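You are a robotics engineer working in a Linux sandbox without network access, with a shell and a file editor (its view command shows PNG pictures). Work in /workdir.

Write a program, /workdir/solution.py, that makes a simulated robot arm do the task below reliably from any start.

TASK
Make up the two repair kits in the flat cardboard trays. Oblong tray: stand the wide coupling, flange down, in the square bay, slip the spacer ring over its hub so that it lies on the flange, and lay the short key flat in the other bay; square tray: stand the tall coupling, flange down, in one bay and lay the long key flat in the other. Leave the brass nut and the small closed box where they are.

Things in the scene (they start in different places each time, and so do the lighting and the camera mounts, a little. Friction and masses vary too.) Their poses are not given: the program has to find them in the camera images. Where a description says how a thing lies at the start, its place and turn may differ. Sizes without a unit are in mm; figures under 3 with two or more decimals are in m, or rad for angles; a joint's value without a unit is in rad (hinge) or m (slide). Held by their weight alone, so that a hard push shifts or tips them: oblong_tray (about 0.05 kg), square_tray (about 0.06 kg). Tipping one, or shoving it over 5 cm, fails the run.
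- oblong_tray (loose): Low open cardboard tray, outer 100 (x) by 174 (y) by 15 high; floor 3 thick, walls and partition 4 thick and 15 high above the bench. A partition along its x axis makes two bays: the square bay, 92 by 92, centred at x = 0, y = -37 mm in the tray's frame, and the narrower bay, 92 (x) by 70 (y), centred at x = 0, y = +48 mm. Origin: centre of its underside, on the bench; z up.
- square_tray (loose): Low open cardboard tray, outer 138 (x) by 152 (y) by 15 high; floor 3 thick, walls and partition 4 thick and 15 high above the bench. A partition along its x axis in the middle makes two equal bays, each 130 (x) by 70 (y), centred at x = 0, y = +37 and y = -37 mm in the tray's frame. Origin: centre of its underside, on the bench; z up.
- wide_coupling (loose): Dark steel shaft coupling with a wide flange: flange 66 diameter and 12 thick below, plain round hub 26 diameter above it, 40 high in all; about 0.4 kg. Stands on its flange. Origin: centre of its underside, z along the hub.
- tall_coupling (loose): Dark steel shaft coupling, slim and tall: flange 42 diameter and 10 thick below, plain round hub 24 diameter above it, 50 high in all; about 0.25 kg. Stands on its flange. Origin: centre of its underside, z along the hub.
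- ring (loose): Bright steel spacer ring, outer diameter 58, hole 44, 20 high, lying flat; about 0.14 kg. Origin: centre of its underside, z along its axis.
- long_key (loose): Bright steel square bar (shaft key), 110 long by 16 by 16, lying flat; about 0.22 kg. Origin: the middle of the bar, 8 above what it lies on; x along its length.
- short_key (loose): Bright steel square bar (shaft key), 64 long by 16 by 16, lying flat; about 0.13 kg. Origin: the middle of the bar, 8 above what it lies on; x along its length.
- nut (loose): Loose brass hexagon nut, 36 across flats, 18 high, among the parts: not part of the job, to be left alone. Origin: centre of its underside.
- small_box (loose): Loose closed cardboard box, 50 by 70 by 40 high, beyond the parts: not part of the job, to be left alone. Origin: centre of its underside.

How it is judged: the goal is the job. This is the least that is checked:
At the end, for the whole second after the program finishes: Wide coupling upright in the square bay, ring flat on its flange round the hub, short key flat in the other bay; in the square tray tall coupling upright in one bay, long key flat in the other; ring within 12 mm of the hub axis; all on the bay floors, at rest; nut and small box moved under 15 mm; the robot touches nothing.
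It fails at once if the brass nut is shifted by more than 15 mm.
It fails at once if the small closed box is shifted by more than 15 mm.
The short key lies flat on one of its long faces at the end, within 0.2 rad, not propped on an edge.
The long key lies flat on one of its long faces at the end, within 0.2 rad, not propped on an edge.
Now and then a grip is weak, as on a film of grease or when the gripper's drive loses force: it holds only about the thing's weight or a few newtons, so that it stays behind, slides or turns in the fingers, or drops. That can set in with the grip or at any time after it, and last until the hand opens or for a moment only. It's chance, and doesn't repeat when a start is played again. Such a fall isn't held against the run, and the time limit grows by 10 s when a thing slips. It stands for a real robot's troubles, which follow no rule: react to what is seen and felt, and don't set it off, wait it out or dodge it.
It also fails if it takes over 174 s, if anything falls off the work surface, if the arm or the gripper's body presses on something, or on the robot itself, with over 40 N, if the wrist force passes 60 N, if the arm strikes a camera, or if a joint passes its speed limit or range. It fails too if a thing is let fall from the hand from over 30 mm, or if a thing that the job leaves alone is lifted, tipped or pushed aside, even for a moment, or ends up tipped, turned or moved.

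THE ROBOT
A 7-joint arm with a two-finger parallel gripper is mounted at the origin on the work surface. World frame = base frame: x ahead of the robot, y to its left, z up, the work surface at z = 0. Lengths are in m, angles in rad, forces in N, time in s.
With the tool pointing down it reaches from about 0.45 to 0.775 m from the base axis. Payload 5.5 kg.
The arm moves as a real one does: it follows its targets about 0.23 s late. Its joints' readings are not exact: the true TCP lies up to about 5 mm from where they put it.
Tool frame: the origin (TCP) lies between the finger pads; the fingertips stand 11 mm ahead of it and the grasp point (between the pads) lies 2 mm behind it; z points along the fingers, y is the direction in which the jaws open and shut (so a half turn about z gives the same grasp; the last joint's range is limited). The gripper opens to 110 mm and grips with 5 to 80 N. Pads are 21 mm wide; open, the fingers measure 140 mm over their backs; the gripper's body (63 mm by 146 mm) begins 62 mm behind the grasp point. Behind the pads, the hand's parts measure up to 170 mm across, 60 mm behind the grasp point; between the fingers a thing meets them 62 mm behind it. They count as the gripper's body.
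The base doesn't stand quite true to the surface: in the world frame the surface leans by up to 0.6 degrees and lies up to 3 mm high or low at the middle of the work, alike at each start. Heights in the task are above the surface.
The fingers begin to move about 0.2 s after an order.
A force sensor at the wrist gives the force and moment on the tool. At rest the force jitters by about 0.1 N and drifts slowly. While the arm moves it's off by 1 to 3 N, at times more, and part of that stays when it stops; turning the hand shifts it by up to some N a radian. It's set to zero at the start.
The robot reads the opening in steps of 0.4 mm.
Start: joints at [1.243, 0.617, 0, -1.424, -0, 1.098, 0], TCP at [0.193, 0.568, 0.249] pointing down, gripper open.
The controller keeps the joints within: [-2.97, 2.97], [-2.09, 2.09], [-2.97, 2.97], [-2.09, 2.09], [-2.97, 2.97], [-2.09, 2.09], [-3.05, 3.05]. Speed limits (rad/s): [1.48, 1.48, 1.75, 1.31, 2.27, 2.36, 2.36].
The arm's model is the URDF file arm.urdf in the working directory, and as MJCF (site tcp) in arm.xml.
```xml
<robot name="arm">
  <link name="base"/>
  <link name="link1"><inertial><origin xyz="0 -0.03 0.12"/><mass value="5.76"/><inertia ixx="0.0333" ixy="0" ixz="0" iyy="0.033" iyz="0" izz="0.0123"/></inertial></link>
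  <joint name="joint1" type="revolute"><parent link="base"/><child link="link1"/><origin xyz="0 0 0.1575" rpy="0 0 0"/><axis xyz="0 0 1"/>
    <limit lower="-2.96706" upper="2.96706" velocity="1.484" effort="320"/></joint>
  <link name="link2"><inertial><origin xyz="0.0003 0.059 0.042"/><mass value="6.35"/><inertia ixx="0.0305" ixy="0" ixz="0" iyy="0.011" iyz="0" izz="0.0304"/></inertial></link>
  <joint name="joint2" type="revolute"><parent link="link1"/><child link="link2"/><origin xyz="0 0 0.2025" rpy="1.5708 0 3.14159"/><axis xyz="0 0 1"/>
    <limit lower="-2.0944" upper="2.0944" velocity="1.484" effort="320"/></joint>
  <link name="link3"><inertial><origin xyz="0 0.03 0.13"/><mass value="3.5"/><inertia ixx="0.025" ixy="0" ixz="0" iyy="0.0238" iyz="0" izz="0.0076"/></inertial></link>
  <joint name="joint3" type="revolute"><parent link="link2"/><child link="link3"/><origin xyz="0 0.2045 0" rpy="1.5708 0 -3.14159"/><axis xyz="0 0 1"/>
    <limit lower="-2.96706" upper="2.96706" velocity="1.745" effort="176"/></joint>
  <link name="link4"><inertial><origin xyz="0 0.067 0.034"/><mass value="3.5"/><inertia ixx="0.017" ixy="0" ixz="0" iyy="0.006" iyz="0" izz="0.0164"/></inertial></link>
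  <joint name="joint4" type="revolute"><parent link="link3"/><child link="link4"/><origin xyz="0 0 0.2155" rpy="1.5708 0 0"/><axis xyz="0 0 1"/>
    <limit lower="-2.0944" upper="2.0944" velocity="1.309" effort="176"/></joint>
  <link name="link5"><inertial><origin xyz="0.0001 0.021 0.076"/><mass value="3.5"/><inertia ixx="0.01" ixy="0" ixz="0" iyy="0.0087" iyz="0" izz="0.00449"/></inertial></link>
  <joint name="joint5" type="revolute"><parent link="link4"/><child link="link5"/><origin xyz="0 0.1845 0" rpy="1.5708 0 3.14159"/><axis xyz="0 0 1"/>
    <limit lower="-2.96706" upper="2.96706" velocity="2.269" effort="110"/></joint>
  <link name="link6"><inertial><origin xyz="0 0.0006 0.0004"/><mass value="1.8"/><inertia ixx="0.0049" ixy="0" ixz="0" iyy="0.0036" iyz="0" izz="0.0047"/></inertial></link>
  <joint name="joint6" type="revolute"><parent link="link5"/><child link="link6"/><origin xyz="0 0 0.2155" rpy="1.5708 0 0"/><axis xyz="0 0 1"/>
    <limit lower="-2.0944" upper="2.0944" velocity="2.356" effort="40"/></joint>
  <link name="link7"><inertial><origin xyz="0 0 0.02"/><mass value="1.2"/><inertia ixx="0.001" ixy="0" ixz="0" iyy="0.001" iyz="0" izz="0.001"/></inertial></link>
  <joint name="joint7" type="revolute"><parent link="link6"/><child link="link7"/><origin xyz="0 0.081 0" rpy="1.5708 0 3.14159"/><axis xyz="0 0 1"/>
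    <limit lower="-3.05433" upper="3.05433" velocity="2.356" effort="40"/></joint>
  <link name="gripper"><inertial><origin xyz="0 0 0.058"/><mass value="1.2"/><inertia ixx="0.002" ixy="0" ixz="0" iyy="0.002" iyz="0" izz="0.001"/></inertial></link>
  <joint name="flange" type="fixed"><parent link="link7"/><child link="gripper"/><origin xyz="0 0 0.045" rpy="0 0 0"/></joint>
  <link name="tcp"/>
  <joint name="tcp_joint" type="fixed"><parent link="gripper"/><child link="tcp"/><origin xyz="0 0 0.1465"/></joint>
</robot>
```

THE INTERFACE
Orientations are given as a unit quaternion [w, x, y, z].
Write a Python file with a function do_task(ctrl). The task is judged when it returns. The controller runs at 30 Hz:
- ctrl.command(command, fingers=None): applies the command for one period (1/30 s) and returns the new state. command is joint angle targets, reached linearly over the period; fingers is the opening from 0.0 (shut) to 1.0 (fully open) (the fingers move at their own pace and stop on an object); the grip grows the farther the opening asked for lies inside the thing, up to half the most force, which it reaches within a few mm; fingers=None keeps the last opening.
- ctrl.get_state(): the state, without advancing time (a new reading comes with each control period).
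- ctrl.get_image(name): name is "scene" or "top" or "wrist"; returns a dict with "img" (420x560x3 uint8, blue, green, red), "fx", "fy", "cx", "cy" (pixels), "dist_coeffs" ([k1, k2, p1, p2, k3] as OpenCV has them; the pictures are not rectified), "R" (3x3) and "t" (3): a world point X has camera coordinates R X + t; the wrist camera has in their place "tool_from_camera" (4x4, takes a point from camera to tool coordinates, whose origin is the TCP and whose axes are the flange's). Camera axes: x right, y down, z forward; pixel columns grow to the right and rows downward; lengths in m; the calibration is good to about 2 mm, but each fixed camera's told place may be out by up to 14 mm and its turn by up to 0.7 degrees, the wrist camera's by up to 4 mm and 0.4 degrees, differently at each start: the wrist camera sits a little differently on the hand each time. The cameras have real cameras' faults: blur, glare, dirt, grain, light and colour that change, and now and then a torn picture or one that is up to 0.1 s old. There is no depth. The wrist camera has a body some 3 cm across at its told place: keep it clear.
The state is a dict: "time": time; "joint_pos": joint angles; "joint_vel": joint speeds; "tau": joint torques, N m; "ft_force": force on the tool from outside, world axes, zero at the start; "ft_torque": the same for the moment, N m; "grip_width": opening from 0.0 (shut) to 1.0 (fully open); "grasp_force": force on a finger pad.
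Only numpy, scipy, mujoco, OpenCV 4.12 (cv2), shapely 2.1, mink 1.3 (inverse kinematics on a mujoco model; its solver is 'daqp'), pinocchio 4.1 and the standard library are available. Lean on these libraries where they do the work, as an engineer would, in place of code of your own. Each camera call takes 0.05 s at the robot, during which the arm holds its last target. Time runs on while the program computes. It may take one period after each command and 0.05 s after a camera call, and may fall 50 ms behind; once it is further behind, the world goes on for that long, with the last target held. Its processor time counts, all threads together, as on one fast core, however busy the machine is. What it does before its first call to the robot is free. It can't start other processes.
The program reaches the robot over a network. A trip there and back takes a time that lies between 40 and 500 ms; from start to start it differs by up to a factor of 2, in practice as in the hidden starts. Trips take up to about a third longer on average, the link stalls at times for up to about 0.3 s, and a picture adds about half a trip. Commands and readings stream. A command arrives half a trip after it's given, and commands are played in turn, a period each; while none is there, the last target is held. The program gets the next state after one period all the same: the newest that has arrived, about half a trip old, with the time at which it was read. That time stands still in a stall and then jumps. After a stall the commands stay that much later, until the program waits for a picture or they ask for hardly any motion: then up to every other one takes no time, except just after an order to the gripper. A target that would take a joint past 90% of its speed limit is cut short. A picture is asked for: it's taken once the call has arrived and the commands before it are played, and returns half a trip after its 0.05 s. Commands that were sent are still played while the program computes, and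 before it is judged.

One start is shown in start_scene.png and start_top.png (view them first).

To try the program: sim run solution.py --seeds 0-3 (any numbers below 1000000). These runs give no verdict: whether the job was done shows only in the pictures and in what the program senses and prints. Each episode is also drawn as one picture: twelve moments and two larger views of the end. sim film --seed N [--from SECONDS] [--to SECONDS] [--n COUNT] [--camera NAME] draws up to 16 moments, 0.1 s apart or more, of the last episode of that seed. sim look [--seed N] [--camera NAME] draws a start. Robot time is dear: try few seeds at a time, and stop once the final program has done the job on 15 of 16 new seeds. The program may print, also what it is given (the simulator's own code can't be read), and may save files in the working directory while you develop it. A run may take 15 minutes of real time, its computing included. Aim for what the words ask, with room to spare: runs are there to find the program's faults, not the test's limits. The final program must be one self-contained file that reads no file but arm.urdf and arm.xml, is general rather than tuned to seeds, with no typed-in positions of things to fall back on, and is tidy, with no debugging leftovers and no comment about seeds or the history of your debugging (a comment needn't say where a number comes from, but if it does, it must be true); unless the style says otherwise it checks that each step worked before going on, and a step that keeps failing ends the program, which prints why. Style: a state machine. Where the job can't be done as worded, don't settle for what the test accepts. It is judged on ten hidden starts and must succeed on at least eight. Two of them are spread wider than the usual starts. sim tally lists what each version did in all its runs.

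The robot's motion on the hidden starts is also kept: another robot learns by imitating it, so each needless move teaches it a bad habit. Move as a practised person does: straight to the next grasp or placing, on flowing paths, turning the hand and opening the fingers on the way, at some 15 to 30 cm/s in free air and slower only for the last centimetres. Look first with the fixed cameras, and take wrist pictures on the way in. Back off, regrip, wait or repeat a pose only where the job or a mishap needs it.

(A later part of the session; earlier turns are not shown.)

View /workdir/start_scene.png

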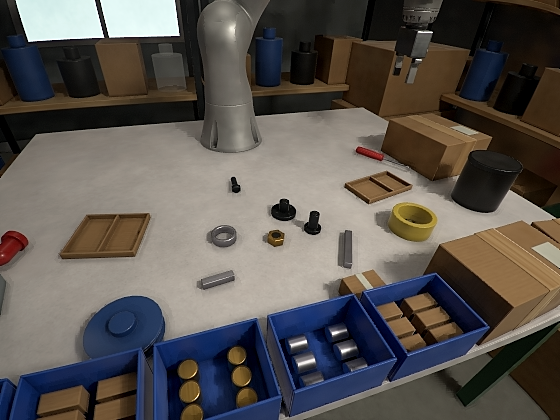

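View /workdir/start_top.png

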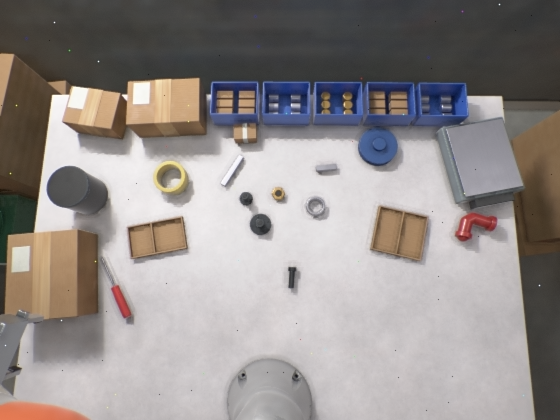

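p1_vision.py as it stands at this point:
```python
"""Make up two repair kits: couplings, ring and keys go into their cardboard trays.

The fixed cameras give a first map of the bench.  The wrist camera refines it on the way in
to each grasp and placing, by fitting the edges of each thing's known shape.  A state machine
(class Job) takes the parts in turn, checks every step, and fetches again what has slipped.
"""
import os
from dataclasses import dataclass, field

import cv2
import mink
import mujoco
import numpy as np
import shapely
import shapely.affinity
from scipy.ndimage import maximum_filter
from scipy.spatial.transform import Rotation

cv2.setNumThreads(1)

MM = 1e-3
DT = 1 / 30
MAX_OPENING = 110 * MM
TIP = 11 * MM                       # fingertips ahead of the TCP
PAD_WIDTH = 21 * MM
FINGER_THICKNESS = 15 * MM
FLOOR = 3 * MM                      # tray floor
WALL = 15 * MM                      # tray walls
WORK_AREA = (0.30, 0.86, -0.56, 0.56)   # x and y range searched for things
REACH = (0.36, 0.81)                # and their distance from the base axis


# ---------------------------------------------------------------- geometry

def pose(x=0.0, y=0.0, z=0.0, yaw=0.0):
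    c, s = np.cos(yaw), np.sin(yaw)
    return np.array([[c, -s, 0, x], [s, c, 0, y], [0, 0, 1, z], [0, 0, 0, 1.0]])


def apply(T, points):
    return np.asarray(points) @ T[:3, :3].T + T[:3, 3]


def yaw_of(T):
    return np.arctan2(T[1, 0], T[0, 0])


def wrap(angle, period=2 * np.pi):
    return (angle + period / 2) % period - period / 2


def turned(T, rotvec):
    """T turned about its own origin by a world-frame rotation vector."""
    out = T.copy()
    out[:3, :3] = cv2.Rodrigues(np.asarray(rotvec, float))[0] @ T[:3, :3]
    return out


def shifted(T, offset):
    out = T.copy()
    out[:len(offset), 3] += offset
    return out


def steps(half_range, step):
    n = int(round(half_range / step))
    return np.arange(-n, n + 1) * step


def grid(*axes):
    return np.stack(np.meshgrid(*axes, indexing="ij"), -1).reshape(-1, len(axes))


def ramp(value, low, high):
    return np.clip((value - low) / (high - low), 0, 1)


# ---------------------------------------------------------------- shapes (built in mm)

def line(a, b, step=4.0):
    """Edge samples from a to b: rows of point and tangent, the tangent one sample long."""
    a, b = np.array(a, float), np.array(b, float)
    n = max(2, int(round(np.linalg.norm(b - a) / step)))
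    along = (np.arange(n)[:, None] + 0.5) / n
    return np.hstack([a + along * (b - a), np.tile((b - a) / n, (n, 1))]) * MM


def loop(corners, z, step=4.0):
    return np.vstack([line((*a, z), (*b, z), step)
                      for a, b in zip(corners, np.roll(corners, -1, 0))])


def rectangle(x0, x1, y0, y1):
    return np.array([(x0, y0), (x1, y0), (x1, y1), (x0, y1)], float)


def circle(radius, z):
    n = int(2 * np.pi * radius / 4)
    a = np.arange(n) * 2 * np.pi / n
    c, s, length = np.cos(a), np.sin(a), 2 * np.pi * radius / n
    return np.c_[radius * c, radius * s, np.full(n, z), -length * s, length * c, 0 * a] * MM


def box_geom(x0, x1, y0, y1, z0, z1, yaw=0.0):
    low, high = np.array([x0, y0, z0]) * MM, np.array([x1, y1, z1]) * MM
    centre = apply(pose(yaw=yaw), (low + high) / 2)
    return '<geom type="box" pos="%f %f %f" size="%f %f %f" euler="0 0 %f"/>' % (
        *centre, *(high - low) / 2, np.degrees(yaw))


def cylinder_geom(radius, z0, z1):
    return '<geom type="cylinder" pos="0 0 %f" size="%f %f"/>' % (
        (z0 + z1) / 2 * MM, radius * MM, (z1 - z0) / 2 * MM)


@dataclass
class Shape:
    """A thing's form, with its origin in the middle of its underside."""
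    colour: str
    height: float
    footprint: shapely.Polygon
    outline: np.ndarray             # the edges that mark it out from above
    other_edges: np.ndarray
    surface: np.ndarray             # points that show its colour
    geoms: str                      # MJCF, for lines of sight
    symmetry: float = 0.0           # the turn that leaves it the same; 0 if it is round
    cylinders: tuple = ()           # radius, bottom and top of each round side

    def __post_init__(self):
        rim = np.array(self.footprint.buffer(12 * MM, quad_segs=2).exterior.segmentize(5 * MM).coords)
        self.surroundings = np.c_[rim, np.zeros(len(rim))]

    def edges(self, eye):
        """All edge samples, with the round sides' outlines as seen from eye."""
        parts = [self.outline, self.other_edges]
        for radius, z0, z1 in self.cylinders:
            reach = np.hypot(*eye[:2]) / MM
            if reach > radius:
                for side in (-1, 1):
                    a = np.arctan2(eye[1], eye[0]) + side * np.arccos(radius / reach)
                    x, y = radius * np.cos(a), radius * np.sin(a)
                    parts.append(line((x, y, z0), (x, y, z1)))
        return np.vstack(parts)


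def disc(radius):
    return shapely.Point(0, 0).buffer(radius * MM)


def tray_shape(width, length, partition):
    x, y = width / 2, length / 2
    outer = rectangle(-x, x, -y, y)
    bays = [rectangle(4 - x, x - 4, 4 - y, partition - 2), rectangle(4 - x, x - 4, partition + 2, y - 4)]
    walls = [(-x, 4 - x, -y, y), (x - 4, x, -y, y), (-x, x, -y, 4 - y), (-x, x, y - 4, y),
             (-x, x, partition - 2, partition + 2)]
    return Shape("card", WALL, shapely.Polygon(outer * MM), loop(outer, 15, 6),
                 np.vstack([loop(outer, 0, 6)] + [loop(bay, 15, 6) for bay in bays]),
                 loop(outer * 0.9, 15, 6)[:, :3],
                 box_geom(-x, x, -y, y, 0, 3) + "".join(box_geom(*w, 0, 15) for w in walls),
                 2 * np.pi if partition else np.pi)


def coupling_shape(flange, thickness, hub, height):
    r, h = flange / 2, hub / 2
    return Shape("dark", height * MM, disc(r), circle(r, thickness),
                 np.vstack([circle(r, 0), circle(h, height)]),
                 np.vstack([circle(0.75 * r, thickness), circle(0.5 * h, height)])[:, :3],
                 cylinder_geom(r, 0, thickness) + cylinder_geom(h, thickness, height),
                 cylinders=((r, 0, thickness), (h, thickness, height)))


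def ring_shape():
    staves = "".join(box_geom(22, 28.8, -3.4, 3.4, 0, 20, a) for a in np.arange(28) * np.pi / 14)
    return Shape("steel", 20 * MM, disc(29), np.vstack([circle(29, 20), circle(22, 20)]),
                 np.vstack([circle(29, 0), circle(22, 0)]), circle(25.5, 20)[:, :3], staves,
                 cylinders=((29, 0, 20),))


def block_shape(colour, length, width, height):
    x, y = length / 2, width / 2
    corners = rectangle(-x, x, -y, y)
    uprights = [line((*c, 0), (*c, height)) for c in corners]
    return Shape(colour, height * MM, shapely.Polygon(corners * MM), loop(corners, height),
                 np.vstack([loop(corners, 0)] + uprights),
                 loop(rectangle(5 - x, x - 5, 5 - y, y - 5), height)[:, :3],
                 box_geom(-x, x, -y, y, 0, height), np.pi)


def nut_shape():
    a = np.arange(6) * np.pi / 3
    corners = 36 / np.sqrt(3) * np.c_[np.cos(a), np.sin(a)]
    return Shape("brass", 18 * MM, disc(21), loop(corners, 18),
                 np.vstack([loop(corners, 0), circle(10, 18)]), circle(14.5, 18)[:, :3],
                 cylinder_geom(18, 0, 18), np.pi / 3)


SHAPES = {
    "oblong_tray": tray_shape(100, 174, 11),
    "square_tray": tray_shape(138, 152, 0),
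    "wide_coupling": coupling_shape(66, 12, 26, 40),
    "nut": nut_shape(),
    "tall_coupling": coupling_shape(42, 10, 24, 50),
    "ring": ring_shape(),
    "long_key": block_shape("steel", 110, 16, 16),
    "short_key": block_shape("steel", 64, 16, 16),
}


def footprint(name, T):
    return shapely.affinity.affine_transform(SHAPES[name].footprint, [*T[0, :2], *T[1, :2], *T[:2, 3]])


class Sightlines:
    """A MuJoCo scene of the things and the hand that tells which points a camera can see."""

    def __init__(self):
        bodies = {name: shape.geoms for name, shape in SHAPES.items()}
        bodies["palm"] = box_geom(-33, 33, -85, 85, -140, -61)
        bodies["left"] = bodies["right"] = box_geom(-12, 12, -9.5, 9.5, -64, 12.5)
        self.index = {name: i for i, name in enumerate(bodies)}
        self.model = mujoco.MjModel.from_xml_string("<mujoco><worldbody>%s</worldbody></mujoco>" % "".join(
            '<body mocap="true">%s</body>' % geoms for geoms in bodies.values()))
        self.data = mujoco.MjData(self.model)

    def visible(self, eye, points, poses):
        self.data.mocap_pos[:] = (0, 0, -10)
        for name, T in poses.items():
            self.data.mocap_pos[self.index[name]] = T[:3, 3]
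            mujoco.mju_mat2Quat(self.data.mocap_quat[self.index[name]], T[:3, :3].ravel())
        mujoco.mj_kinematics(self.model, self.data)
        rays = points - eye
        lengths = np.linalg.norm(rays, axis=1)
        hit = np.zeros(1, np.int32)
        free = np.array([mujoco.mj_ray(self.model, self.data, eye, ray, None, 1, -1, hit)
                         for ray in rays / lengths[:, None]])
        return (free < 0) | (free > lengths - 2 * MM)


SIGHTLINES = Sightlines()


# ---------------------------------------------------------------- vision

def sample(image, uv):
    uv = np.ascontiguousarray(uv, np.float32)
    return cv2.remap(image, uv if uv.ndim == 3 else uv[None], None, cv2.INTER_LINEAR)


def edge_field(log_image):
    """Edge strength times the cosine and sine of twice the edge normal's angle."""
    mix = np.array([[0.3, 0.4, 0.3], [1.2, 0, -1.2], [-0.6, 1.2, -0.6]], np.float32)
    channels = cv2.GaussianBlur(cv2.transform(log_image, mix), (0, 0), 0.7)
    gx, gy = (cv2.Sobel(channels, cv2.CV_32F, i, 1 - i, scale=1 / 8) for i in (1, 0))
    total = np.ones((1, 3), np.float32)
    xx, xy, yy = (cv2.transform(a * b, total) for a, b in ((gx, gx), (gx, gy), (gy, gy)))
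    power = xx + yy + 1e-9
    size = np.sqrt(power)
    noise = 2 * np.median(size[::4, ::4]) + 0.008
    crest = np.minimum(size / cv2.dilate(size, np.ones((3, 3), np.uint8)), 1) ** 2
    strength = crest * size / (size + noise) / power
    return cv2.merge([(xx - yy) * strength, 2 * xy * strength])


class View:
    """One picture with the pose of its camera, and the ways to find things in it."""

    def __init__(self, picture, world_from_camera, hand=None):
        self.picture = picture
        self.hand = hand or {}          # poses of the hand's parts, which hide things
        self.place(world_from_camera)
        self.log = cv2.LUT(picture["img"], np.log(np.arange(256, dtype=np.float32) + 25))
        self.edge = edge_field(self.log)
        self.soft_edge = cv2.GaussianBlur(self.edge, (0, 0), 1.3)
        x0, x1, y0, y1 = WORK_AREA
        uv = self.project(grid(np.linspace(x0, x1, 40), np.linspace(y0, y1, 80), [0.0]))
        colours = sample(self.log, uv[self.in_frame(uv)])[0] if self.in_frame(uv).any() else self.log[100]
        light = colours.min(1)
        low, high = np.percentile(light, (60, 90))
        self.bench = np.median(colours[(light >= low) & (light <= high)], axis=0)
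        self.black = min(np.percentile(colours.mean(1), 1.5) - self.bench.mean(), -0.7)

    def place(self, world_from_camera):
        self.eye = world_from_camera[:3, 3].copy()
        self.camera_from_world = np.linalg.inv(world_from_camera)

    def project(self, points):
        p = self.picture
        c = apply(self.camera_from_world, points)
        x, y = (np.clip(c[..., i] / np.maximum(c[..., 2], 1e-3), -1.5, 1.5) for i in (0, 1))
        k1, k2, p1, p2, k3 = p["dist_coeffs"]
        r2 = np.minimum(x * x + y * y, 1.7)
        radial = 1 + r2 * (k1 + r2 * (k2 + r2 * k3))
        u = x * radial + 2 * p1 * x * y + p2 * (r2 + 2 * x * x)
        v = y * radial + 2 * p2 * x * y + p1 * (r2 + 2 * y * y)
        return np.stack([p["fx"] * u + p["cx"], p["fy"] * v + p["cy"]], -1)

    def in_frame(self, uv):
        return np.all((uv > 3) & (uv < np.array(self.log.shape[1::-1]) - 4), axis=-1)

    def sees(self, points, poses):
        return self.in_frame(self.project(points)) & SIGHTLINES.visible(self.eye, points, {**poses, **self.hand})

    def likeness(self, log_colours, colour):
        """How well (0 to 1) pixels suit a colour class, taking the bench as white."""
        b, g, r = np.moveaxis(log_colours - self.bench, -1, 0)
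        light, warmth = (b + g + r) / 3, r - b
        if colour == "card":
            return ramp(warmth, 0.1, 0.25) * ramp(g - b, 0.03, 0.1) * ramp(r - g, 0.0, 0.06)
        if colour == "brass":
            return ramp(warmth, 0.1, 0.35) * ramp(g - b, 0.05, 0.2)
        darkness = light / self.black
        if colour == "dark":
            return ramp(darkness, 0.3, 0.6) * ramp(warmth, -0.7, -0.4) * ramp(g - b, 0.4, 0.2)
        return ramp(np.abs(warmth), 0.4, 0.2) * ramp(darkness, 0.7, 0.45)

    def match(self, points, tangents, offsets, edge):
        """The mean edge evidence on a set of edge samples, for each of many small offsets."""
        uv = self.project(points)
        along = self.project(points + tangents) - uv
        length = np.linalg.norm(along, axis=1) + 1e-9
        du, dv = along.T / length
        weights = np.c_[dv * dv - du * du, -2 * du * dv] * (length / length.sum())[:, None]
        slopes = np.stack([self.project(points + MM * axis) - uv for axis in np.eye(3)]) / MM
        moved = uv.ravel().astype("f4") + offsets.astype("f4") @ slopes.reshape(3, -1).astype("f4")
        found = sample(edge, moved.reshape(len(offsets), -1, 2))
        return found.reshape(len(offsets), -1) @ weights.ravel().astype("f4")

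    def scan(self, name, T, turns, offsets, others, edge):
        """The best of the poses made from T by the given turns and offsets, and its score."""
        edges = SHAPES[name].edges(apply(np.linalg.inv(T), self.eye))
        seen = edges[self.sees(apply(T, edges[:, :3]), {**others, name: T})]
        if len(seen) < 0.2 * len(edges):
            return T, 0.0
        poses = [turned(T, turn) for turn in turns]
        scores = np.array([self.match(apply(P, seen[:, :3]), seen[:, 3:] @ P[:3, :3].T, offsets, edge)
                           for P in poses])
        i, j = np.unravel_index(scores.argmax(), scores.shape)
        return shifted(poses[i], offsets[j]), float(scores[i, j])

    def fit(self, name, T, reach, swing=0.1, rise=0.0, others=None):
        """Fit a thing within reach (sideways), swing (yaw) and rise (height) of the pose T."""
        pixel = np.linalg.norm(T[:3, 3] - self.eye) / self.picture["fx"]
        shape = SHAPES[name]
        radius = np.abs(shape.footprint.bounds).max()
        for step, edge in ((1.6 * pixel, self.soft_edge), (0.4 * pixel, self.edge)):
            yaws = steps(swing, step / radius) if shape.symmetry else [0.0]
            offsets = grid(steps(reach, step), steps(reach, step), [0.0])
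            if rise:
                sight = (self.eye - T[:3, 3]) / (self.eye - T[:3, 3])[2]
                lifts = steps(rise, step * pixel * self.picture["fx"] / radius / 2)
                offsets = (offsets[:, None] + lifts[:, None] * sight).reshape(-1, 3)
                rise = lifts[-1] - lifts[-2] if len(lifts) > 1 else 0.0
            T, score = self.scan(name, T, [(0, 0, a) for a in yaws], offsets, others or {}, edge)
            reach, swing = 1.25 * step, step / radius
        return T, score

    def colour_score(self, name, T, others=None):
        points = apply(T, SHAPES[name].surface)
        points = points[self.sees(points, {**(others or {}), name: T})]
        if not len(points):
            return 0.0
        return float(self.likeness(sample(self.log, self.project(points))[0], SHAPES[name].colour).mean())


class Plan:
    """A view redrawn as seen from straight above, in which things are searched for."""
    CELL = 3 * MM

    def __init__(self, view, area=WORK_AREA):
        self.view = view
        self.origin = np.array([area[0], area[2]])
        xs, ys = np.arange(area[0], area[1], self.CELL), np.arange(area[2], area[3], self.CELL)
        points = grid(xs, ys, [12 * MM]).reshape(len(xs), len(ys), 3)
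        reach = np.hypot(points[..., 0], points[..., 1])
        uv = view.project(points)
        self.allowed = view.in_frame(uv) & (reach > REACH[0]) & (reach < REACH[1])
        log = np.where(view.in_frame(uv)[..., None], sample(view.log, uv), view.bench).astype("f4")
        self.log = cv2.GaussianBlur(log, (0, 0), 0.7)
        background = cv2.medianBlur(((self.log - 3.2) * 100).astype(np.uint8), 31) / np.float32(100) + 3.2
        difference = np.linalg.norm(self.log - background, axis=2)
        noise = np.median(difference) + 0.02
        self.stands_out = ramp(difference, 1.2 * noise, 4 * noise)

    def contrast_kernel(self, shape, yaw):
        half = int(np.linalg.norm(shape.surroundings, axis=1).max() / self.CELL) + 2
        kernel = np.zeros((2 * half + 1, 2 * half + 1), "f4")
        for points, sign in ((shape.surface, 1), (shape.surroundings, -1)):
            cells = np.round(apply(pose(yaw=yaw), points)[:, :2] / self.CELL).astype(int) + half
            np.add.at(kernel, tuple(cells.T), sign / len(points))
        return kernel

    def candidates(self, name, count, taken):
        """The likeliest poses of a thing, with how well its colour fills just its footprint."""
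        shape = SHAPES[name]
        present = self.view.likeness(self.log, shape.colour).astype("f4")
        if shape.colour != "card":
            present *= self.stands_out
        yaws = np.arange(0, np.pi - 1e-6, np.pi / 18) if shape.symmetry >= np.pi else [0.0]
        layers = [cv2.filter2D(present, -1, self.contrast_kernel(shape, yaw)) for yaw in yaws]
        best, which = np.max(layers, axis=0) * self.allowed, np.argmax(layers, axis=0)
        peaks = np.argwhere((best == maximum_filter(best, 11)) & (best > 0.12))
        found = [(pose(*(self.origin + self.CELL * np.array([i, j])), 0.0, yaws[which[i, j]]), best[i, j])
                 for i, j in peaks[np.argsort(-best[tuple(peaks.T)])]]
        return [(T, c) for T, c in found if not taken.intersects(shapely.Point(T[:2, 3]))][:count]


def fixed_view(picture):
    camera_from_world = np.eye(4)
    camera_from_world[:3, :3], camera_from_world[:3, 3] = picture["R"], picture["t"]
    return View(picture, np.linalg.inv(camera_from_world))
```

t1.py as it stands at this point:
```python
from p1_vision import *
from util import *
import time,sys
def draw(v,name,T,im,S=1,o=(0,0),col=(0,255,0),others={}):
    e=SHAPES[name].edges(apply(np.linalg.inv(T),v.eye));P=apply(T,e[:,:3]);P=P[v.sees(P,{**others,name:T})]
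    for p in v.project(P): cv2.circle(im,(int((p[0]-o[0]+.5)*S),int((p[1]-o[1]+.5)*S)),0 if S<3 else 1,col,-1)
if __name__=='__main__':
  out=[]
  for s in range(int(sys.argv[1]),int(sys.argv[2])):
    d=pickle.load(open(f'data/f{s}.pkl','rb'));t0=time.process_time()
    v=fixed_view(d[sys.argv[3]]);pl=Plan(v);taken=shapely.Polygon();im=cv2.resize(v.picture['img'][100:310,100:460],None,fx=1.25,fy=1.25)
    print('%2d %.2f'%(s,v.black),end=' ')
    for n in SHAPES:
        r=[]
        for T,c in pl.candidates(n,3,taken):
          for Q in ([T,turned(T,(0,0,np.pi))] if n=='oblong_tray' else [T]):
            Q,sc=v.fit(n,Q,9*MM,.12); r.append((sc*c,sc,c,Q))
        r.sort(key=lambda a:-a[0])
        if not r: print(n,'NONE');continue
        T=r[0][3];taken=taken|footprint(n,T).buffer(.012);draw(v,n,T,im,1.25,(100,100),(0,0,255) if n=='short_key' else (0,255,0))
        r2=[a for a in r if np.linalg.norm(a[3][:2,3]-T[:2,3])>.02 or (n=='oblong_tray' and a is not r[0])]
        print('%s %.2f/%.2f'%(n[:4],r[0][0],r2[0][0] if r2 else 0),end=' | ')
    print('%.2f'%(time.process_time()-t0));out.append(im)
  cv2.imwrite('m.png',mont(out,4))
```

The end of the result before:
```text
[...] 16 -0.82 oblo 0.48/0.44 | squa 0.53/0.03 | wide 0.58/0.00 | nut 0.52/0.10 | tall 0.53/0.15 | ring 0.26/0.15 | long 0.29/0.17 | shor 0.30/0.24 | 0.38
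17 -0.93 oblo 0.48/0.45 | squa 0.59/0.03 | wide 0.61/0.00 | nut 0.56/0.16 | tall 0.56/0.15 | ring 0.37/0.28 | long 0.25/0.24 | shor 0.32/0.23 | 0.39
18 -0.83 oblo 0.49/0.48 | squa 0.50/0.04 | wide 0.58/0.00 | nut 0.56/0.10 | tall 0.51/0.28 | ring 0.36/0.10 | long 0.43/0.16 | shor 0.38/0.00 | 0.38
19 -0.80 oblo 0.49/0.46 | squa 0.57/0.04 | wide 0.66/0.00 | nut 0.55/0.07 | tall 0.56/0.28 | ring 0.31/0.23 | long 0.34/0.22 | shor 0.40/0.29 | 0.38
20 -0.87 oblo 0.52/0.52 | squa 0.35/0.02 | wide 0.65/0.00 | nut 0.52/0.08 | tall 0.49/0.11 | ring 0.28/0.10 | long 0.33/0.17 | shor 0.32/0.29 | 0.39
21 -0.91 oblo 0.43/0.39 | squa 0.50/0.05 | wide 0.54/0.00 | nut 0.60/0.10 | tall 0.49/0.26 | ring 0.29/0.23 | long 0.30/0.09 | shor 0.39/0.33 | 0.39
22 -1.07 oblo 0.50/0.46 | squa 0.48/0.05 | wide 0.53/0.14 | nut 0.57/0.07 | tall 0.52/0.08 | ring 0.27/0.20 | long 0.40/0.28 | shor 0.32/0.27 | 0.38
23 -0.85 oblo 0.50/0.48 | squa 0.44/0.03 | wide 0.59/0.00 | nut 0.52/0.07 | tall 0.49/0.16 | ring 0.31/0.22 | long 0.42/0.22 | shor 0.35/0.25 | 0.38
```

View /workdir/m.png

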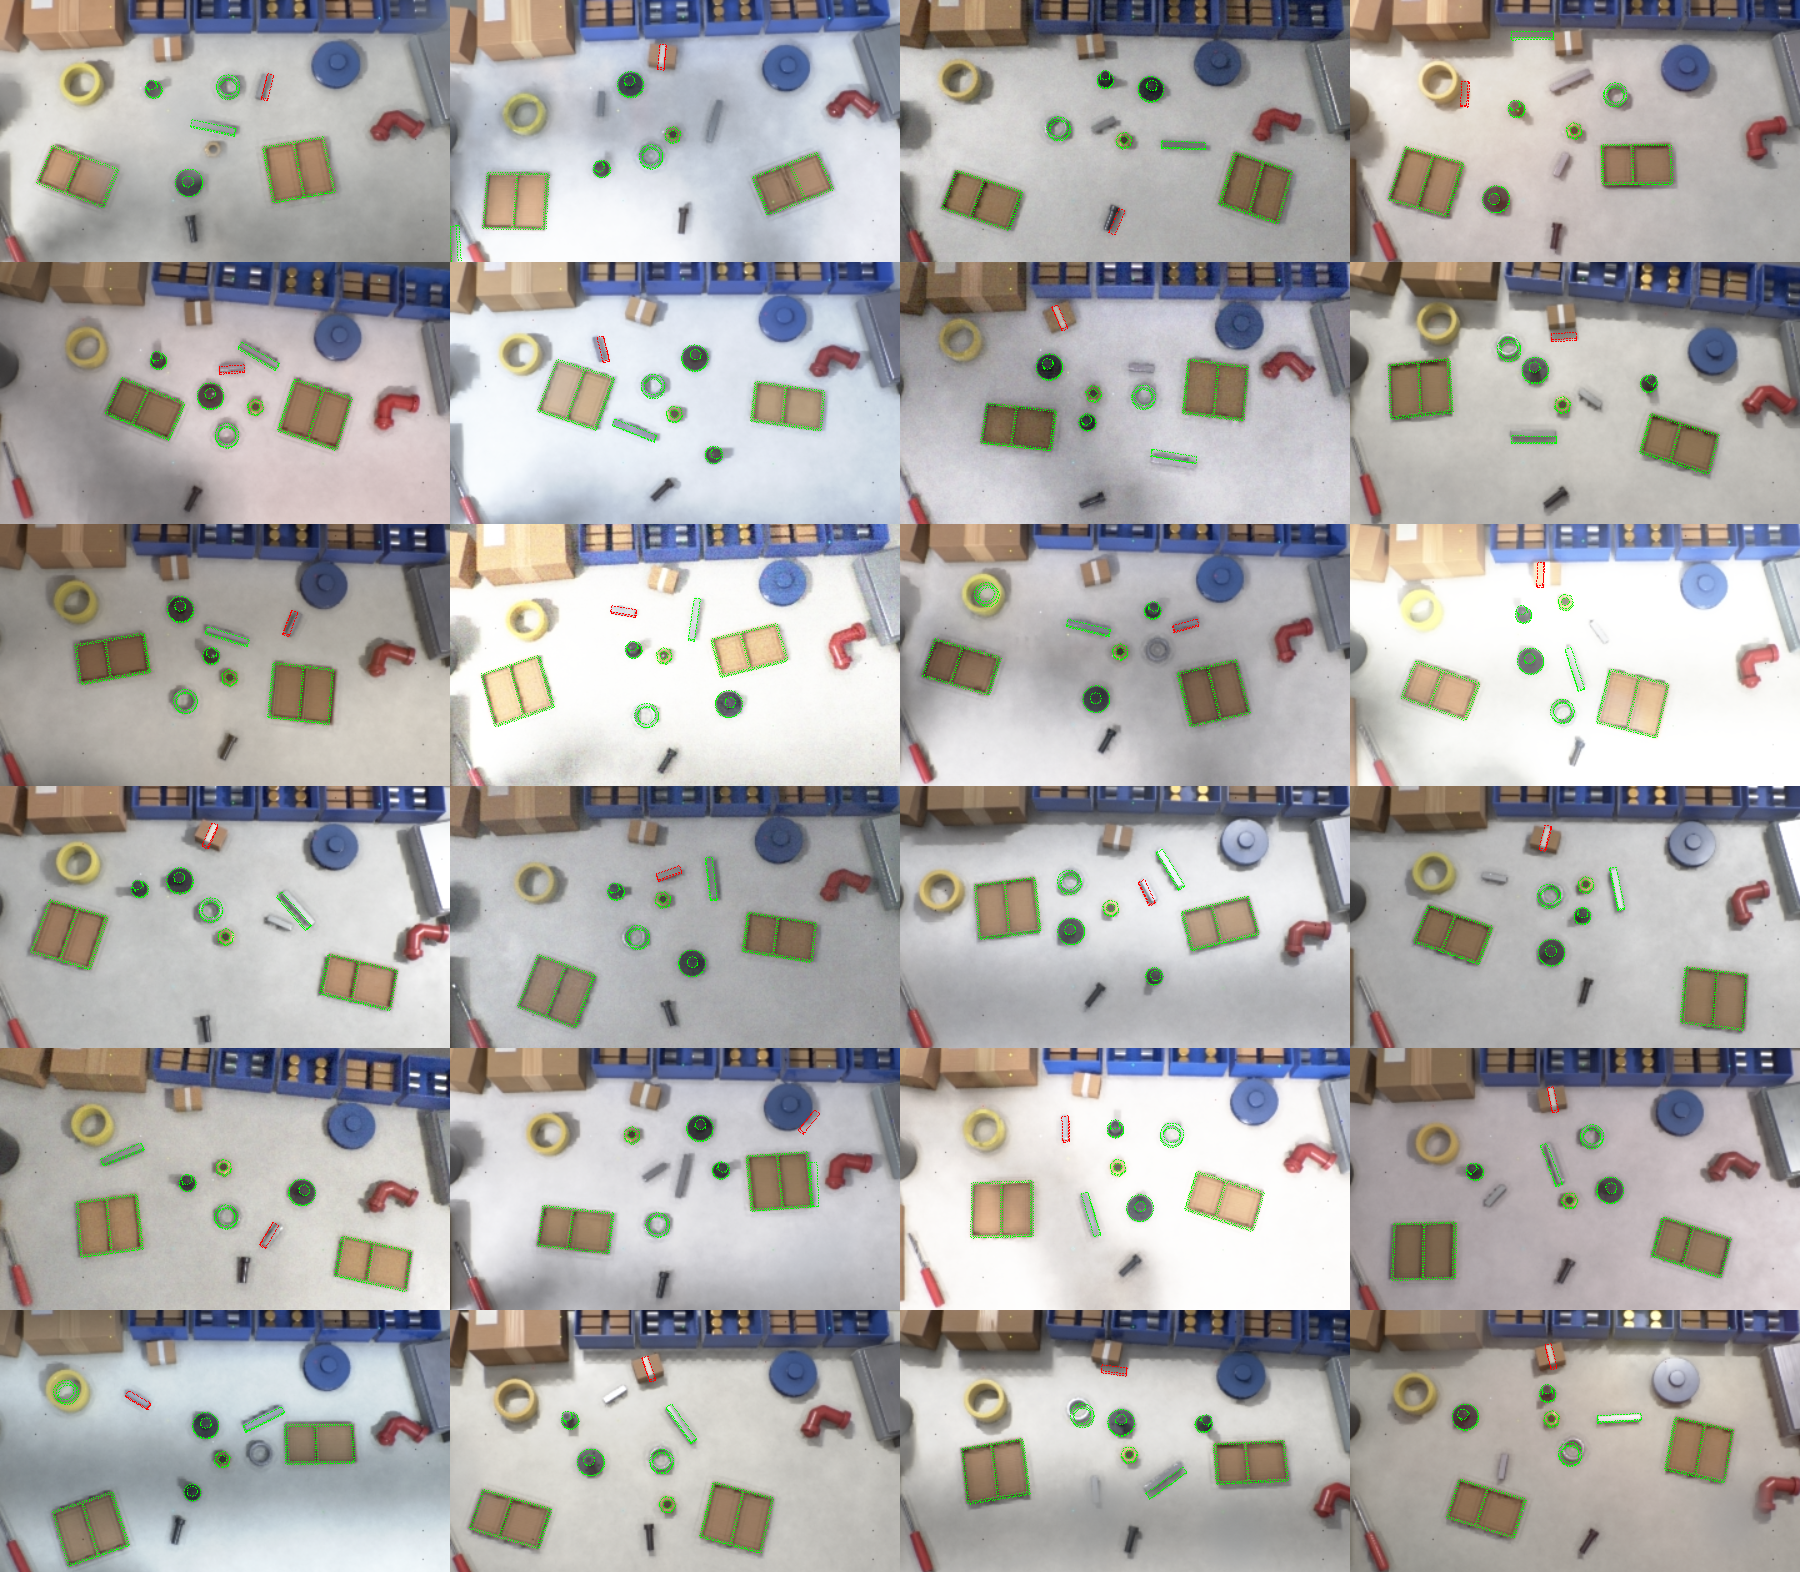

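```bash
cd /workdir; python - <<'E'
s=open('p1_vision.py').read()
a=s.index('    def contrast_kernel');b=s.index('def fixed_view')
s=s[:a]+'''        self.solid = 1 - view.likeness(self.log, "steel").astype("f4")     # coloured or dark

    def mean_over(self, image, points, yaw):
        """For every cell, the image's mean over the points of a thing put there."""
        cells = np.round(apply(pose(yaw=yaw), points)[:, :2] / self.CELL).astype(int)
        half = np.abs(cells).max()
        kernel = np.zeros((2 * half + 1, 2 * half + 1), "f4")
        np.add.at(kernel, tuple(cells.T + half), 1 / len(points))
        return cv2.filter2D(image, -1, kernel)

    def candidates(self, name, count, taken, in_the_open=True):
        """The likeliest poses of a thing, with how well its colour fills just its footprint."""
        shape = SHAPES[name]
        present = self.view.likeness(self.log, shape.colour).astype("f4")
        if shape.colour != "card":
            present *= self.stands_out
        busy = present
        if in_the_open:
            busy = np.maximum(present, 0.6 * self.stands_out) + self.solid * (shape.colour != "card")
        yaws = np.arange(0, np.pi - 1e-6, np.pi / 18) if shape.symmetry >= np.pi else [0.0]
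        layers = [self.mean_over(present, shape.surface, yaw) - self.mean_over(busy, shape.surroundings, yaw)
                  for yaw in yaws]
        best, which = np.max(layers, axis=0) * self.allowed, np.argmax(layers, axis=0)
        peaks = np.argwhere((best == maximum_filter(best, 11)) & (best > 0.05))
        found = [(pose(*(self.origin + self.CELL * np.array([i, j])), 0.0, yaws[which[i, j]]), best[i, j])
                 for i, j in peaks[np.argsort(-best[tuple(peaks.T)])]]
        return [(T, c) for T, c in found if not taken.intersects(shapely.Point(T[:2, 3]))][:count]


'''.replace("        self.solid","@@        self.solid")+s[b:]
s=s.replace("4 * noise)\n\n@@","4 * noise)\n")
s=s.replace('''

class Plan:''','''
    def partition_evidence(self, T, others=None):
        """Positive if the oblong tray's partition is where T puts it, negative if half a turn off."""
        marks = []
        for side in (1, -1):
            points = apply(T, grid(steps(36 * MM, 4 * MM), side * 11 * MM + steps(7 * MM, MM), [WALL]))
            seen = self.sees(points, others or {}).reshape(19, -1).all(1)
            if seen.sum() < 4:
                return 0.0
            profile = sample(self.log, self.project(points))[0].mean(1).reshape(19, -1)[seen]
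            marks.append(np.abs(np.diff(np.median(profile, axis=0), 2)).sum() + 0.01)
        return float(np.log(marks[0] / marks[1]))


class Plan:''')
s+='''

def survey(top, scene):
    """Find every thing in the top view, with the scene view as a second opinion."""
    plan, poses, taken = Plan(top), {}, shapely.Polygon()
    scene_offsets = []
    for name, shape in SHAPES.items():
        rated = []
        for T, fill in plan.candidates(name, 4, taken):
            T, edge = top.fit(name, T, 9 * MM, 0.12)
            if scene_offsets:
                nearest = min(scene_offsets, key=lambda known: np.linalg.norm(known[0] - T[:2, 3]))
                U, second = scene.fit(name, shifted(T, nearest[1]), 12 * MM if shape.colour != "card" else 30 * MM)
            else:
                U, second = scene.fit(name, T, 45 * MM)
            second *= 0.3 + 0.7 * scene.colour_score(name, U)
            rated.append((fill * edge * (second + 0.1), T, U))
        if not rated:
            continue
        rated.sort(key=lambda r: -r[0])
        _, T, U = rated[0]
        DBG.append((name, rated[0][0], max([r[0] for r in rated[1:] if np.linalg.norm((r[1] - T)[:2, 3]) > .03] + [0])))
        if name == "oblong_tray":
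            DBG.append(('part', top.partition_evidence(T), scene.partition_evidence(U)))
            if top.partition_evidence(T) + scene.partition_evidence(U) < 0:
                T = turned(T, (0, 0, np.pi))
        if shape.colour in ("card", "dark"):
            scene_offsets.append((T[:2, 3], (U - T)[:2, 3]))
        poses[name] = T
        taken = taken | footprint(name, T).buffer(12 * MM)
    return poses
DBG=[]
'''
open('p1_vision.py','w').write(s)
s=open('t1.py').read()
s=s[:s.index("if __name__")]+'''if __name__=='__main__':
  out=[]
  for s in range(int(sys.argv[1]),int(sys.argv[2])):
    d=pickle.load(open(f'data/f{s}.pkl','rb'));t0=time.process_time();DBG.clear()
    v=fixed_view(d[sys.argv[3]]);im=cv2.resize(v.picture['img'][100:310,100:460],None,fx=1.25,fy=1.25)
    P=survey(v,fixed_view(d['scene']))
    print('%2d'%s,' | '.join('%s %.2f/%.2f'%(n[:4],a*2,b*2) for n,a,b in DBG),'%.2f'%(time.process_time()-t0))
    for n,T in P.items():draw(v,n,T,im,1.25,(100,100),(0,0,255) if n=='short_key' else (0,255,0))
    out.append(im)
  cv2.imwrite('m.png',mont(out,4))
'''
open('t1.py','w').write(s)
E
python t1.py 0 24 top
```

View /workdir/m.png

```text
 0 oblo 0.30/0.09 | part -3.97/-2.80 | squa 0.49/0.01 | wide 0.50/0.05 | nut 0.04/0.01 | tall 0.23/0.06 | ring 0.22/0.02 | long 0.22/0.06 | shor 0.15/0.09 0.75
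 1 oblo 0.65/0.05 | part 3.82/4.63 | squa 0.60/0.03 | wide 0.30/0.07 | nut 0.58/0.01 | tall 0.27/0.07 | ring 0.27/0.03 | long 0.18/0.11 | shor 0.22/0.16 0.70
 2 oblo 0.49/0.13 | part -4.48/-2.33 | squa 0.52/0.01 | wide 0.38/0.02 | nut 0.50/0.00 | tall 0.21/0.05 | ring 0.15/0.02 | long 0.41/0.08 | shor 0.22/0.13 0.71
 3 oblo 0.54/0.08 | part 3.84/5.10 | squa 0.53/0.01 | wide 0.49/0.08 | nut 0.56/0.11 | tall 0.27/0.04 | ring 0.27/0.02 | long 0.33/0.07 | shor 0.41/0.10 0.70
 4 oblo 0.56/0.11 | part -2.57/-4.27 | squa 0.61/0.04 | wide 0.55/0.04 | nut 0.26/0.01 | tall 0.50/0.05 | ring 0.38/0.04 | long 0.42/0.08 | shor 0.34/0.11 0.71
 5 oblo 0.45/0.07 | part -4.01/-2.76 | squa 0.41/0.03 | wide 0.52/0.07 | nut 0.42/0.01 | tall 0.47/0.04 | ring 0.24/0.02 | long 0.37/0.12 | shor 0.23/0.16 0.68
 6 oblo 0.49/0.07 | part 2.92/2.51 | squa 0.40/0.01 | wide 0.52/0.03 | nut 0.36/0.02 | tall 0.42/0.06 | ring 0.23/0.02 | long 0.30/0.07 | shor 0.25/0.06 0.67
 7 oblo 0.45/0.11 | part -3.81/-5.06 | squa 0.55/0.05 | wide 0.58/0.06 | nut 0.39/0.00 | tall 0.50/0.04 | ring 0.21/0.03 | long 0.55/0.10 | shor 0.36/0.09 0.66
 8 oblo 0.55/0.10 | part 3.97/1.57 | squa 0.57/0.01 | wide 0.49/0.03 | nut 0.57/0.00 | tall 0.46/0.03 | ring 0.30/0.02 | long 0.38/0.07 | shor 0.25/0.11 0.66
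 9 oblo 0.53/0.09 | part 2.58/4.40 | squa 0.50/0.01 | wide 0.56/0.02 | nut 0.44/0.01 | tall 0.48/0.03 | ring 0.21/0.02 | long 0.28/0.06 | shor 0.21/0.00 0.69
10 oblo 0.47/0.08 | part -3.85/-2.89 | squa 0.56/0.01 | wide 0.51/0.10 | nut 0.55/0.01 | tall 0.49/0.06 | ring 0.24/0.02 | long 0.41/0.09 | shor 0.32/0.10 0.68
11 oblo 0.62/0.06 | part -3.24/-3.08 | squa 0.44/0.03 | wide 0.68/0.05 | nut 0.32/0.01 | tall 0.44/0.04 | ring 0.35/0.02 | long 0.36/0.03 | shor 0.15/0.10 0.67
12 oblo 0.44/0.07 | part -4.33/-6.46 | squa 0.50/0.00 | wide 0.49/0.08 | nut 0.57/0.02 | tall 0.45/0.03 | ring 0.26/0.01 | long 0.30/0.10 | shor 0.29/0.11 0.67
13 oblo 0.50/0.05 | part -3.33/-4.68 | squa 0.35/0.03 | wide 0.57/0.05 | nut 0.45/0.00 | tall 0.40/0.05 | ring 0.21/0.01 | long 0.26/0.08 | shor 0.24/0.08 0.65
14 oblo 0.35/0.06 | part 3.40/2.43 | squa 0.41/0.01 | wide 0.64/0.04 | nut 0.40/0.01 | tall 0.45/0.02 | ring 0.26/0.02 | long 0.29/0.07 | shor 0.26/0.09 0.66
15 oblo 0.51/0.06 | part -2.79/-2.50 | squa 0.44/0.04 | wide 0.63/0.07 | nut 0.57/0.03 | tall 0.53/0.06 | ring 0.22/0.03 | long 0.48/0.09 | shor 0.26/0.05 0.66
16 oblo 0.49/0.10 | part -3.37/-5.09 | squa 0.55/0.01 | wide 0.48/0.11 | nut 0.59/0.01 | tall 0.48/0.03 | ring 0.16/0.02 | long 0.20/0.06 | shor 0.16/0.05 0.65
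17 oblo 0.53/0.05 | part -4.80/-2.52 | squa 0.62/0.01 | wide 0.63/0.08 | nut 0.31/0.01 | tall 0.60/0.04 | ring 0.33/0.02 | long 0.23/0.11 | shor 0.39/0.18 0.70
18 oblo 0.43/0.10 | part -4.16/-6.01 | squa 0.50/0.01 | wide 0.28/0.02 | nut 0.39/0.02 | tall 0.35/0.05 | ring 0.39/0.03 | long 0.38/0.11 | shor 0.36/0.00 0.68
19 oblo 0.52/0.12 | part -4.34/-4.89 | squa 0.61/0.01 | wide 0.66/0.09 | nut 0.61/0.01 | tall 0.55/0.04 | ring 0.27/0.02 | long 0.33/0.08 | shor 0.26/0.06 0.66
20 oblo 0.57/0.07 | part 5.62/5.29 | squa 0.37/0.01 | wide 0.54/0.08 | nut 0.63/0.01 | tall 0.28/0.03 | ring 0.15/0.02 | long 0.31/0.11 | shor 0.37/0.15 0.67
21 oblo 0.30/0.04 | part -4.80/-3.65 | squa 0.20/0.01 | wide 0.58/0.07 | nut 0.24/0.00 | tall 0.50/0.02 | ring 0.29/0.01 | long 0.34/0.08 | shor 0.30/0.07 0.66
22 oblo 0.51/0.07 | part 4.58/6.29 | squa 0.49/0.03 | wide 0.37/0.03 | nut 0.63/0.01 | tall 0.43/0.03 | ring 0.24/0.02 | long 0.41/0.12 | shor 0.08/0.08 0.71
23 oblo 0.47/0.08 | part -3.24/-3.72 | squa 0.47/0.02 | wide 0.59/0.08 | nut 0.62/0.00 | tall 0.50/0.02 | ring 0.28/0.02 | long 0.50/0.08 | shor 0.21/0.15 0.70
```

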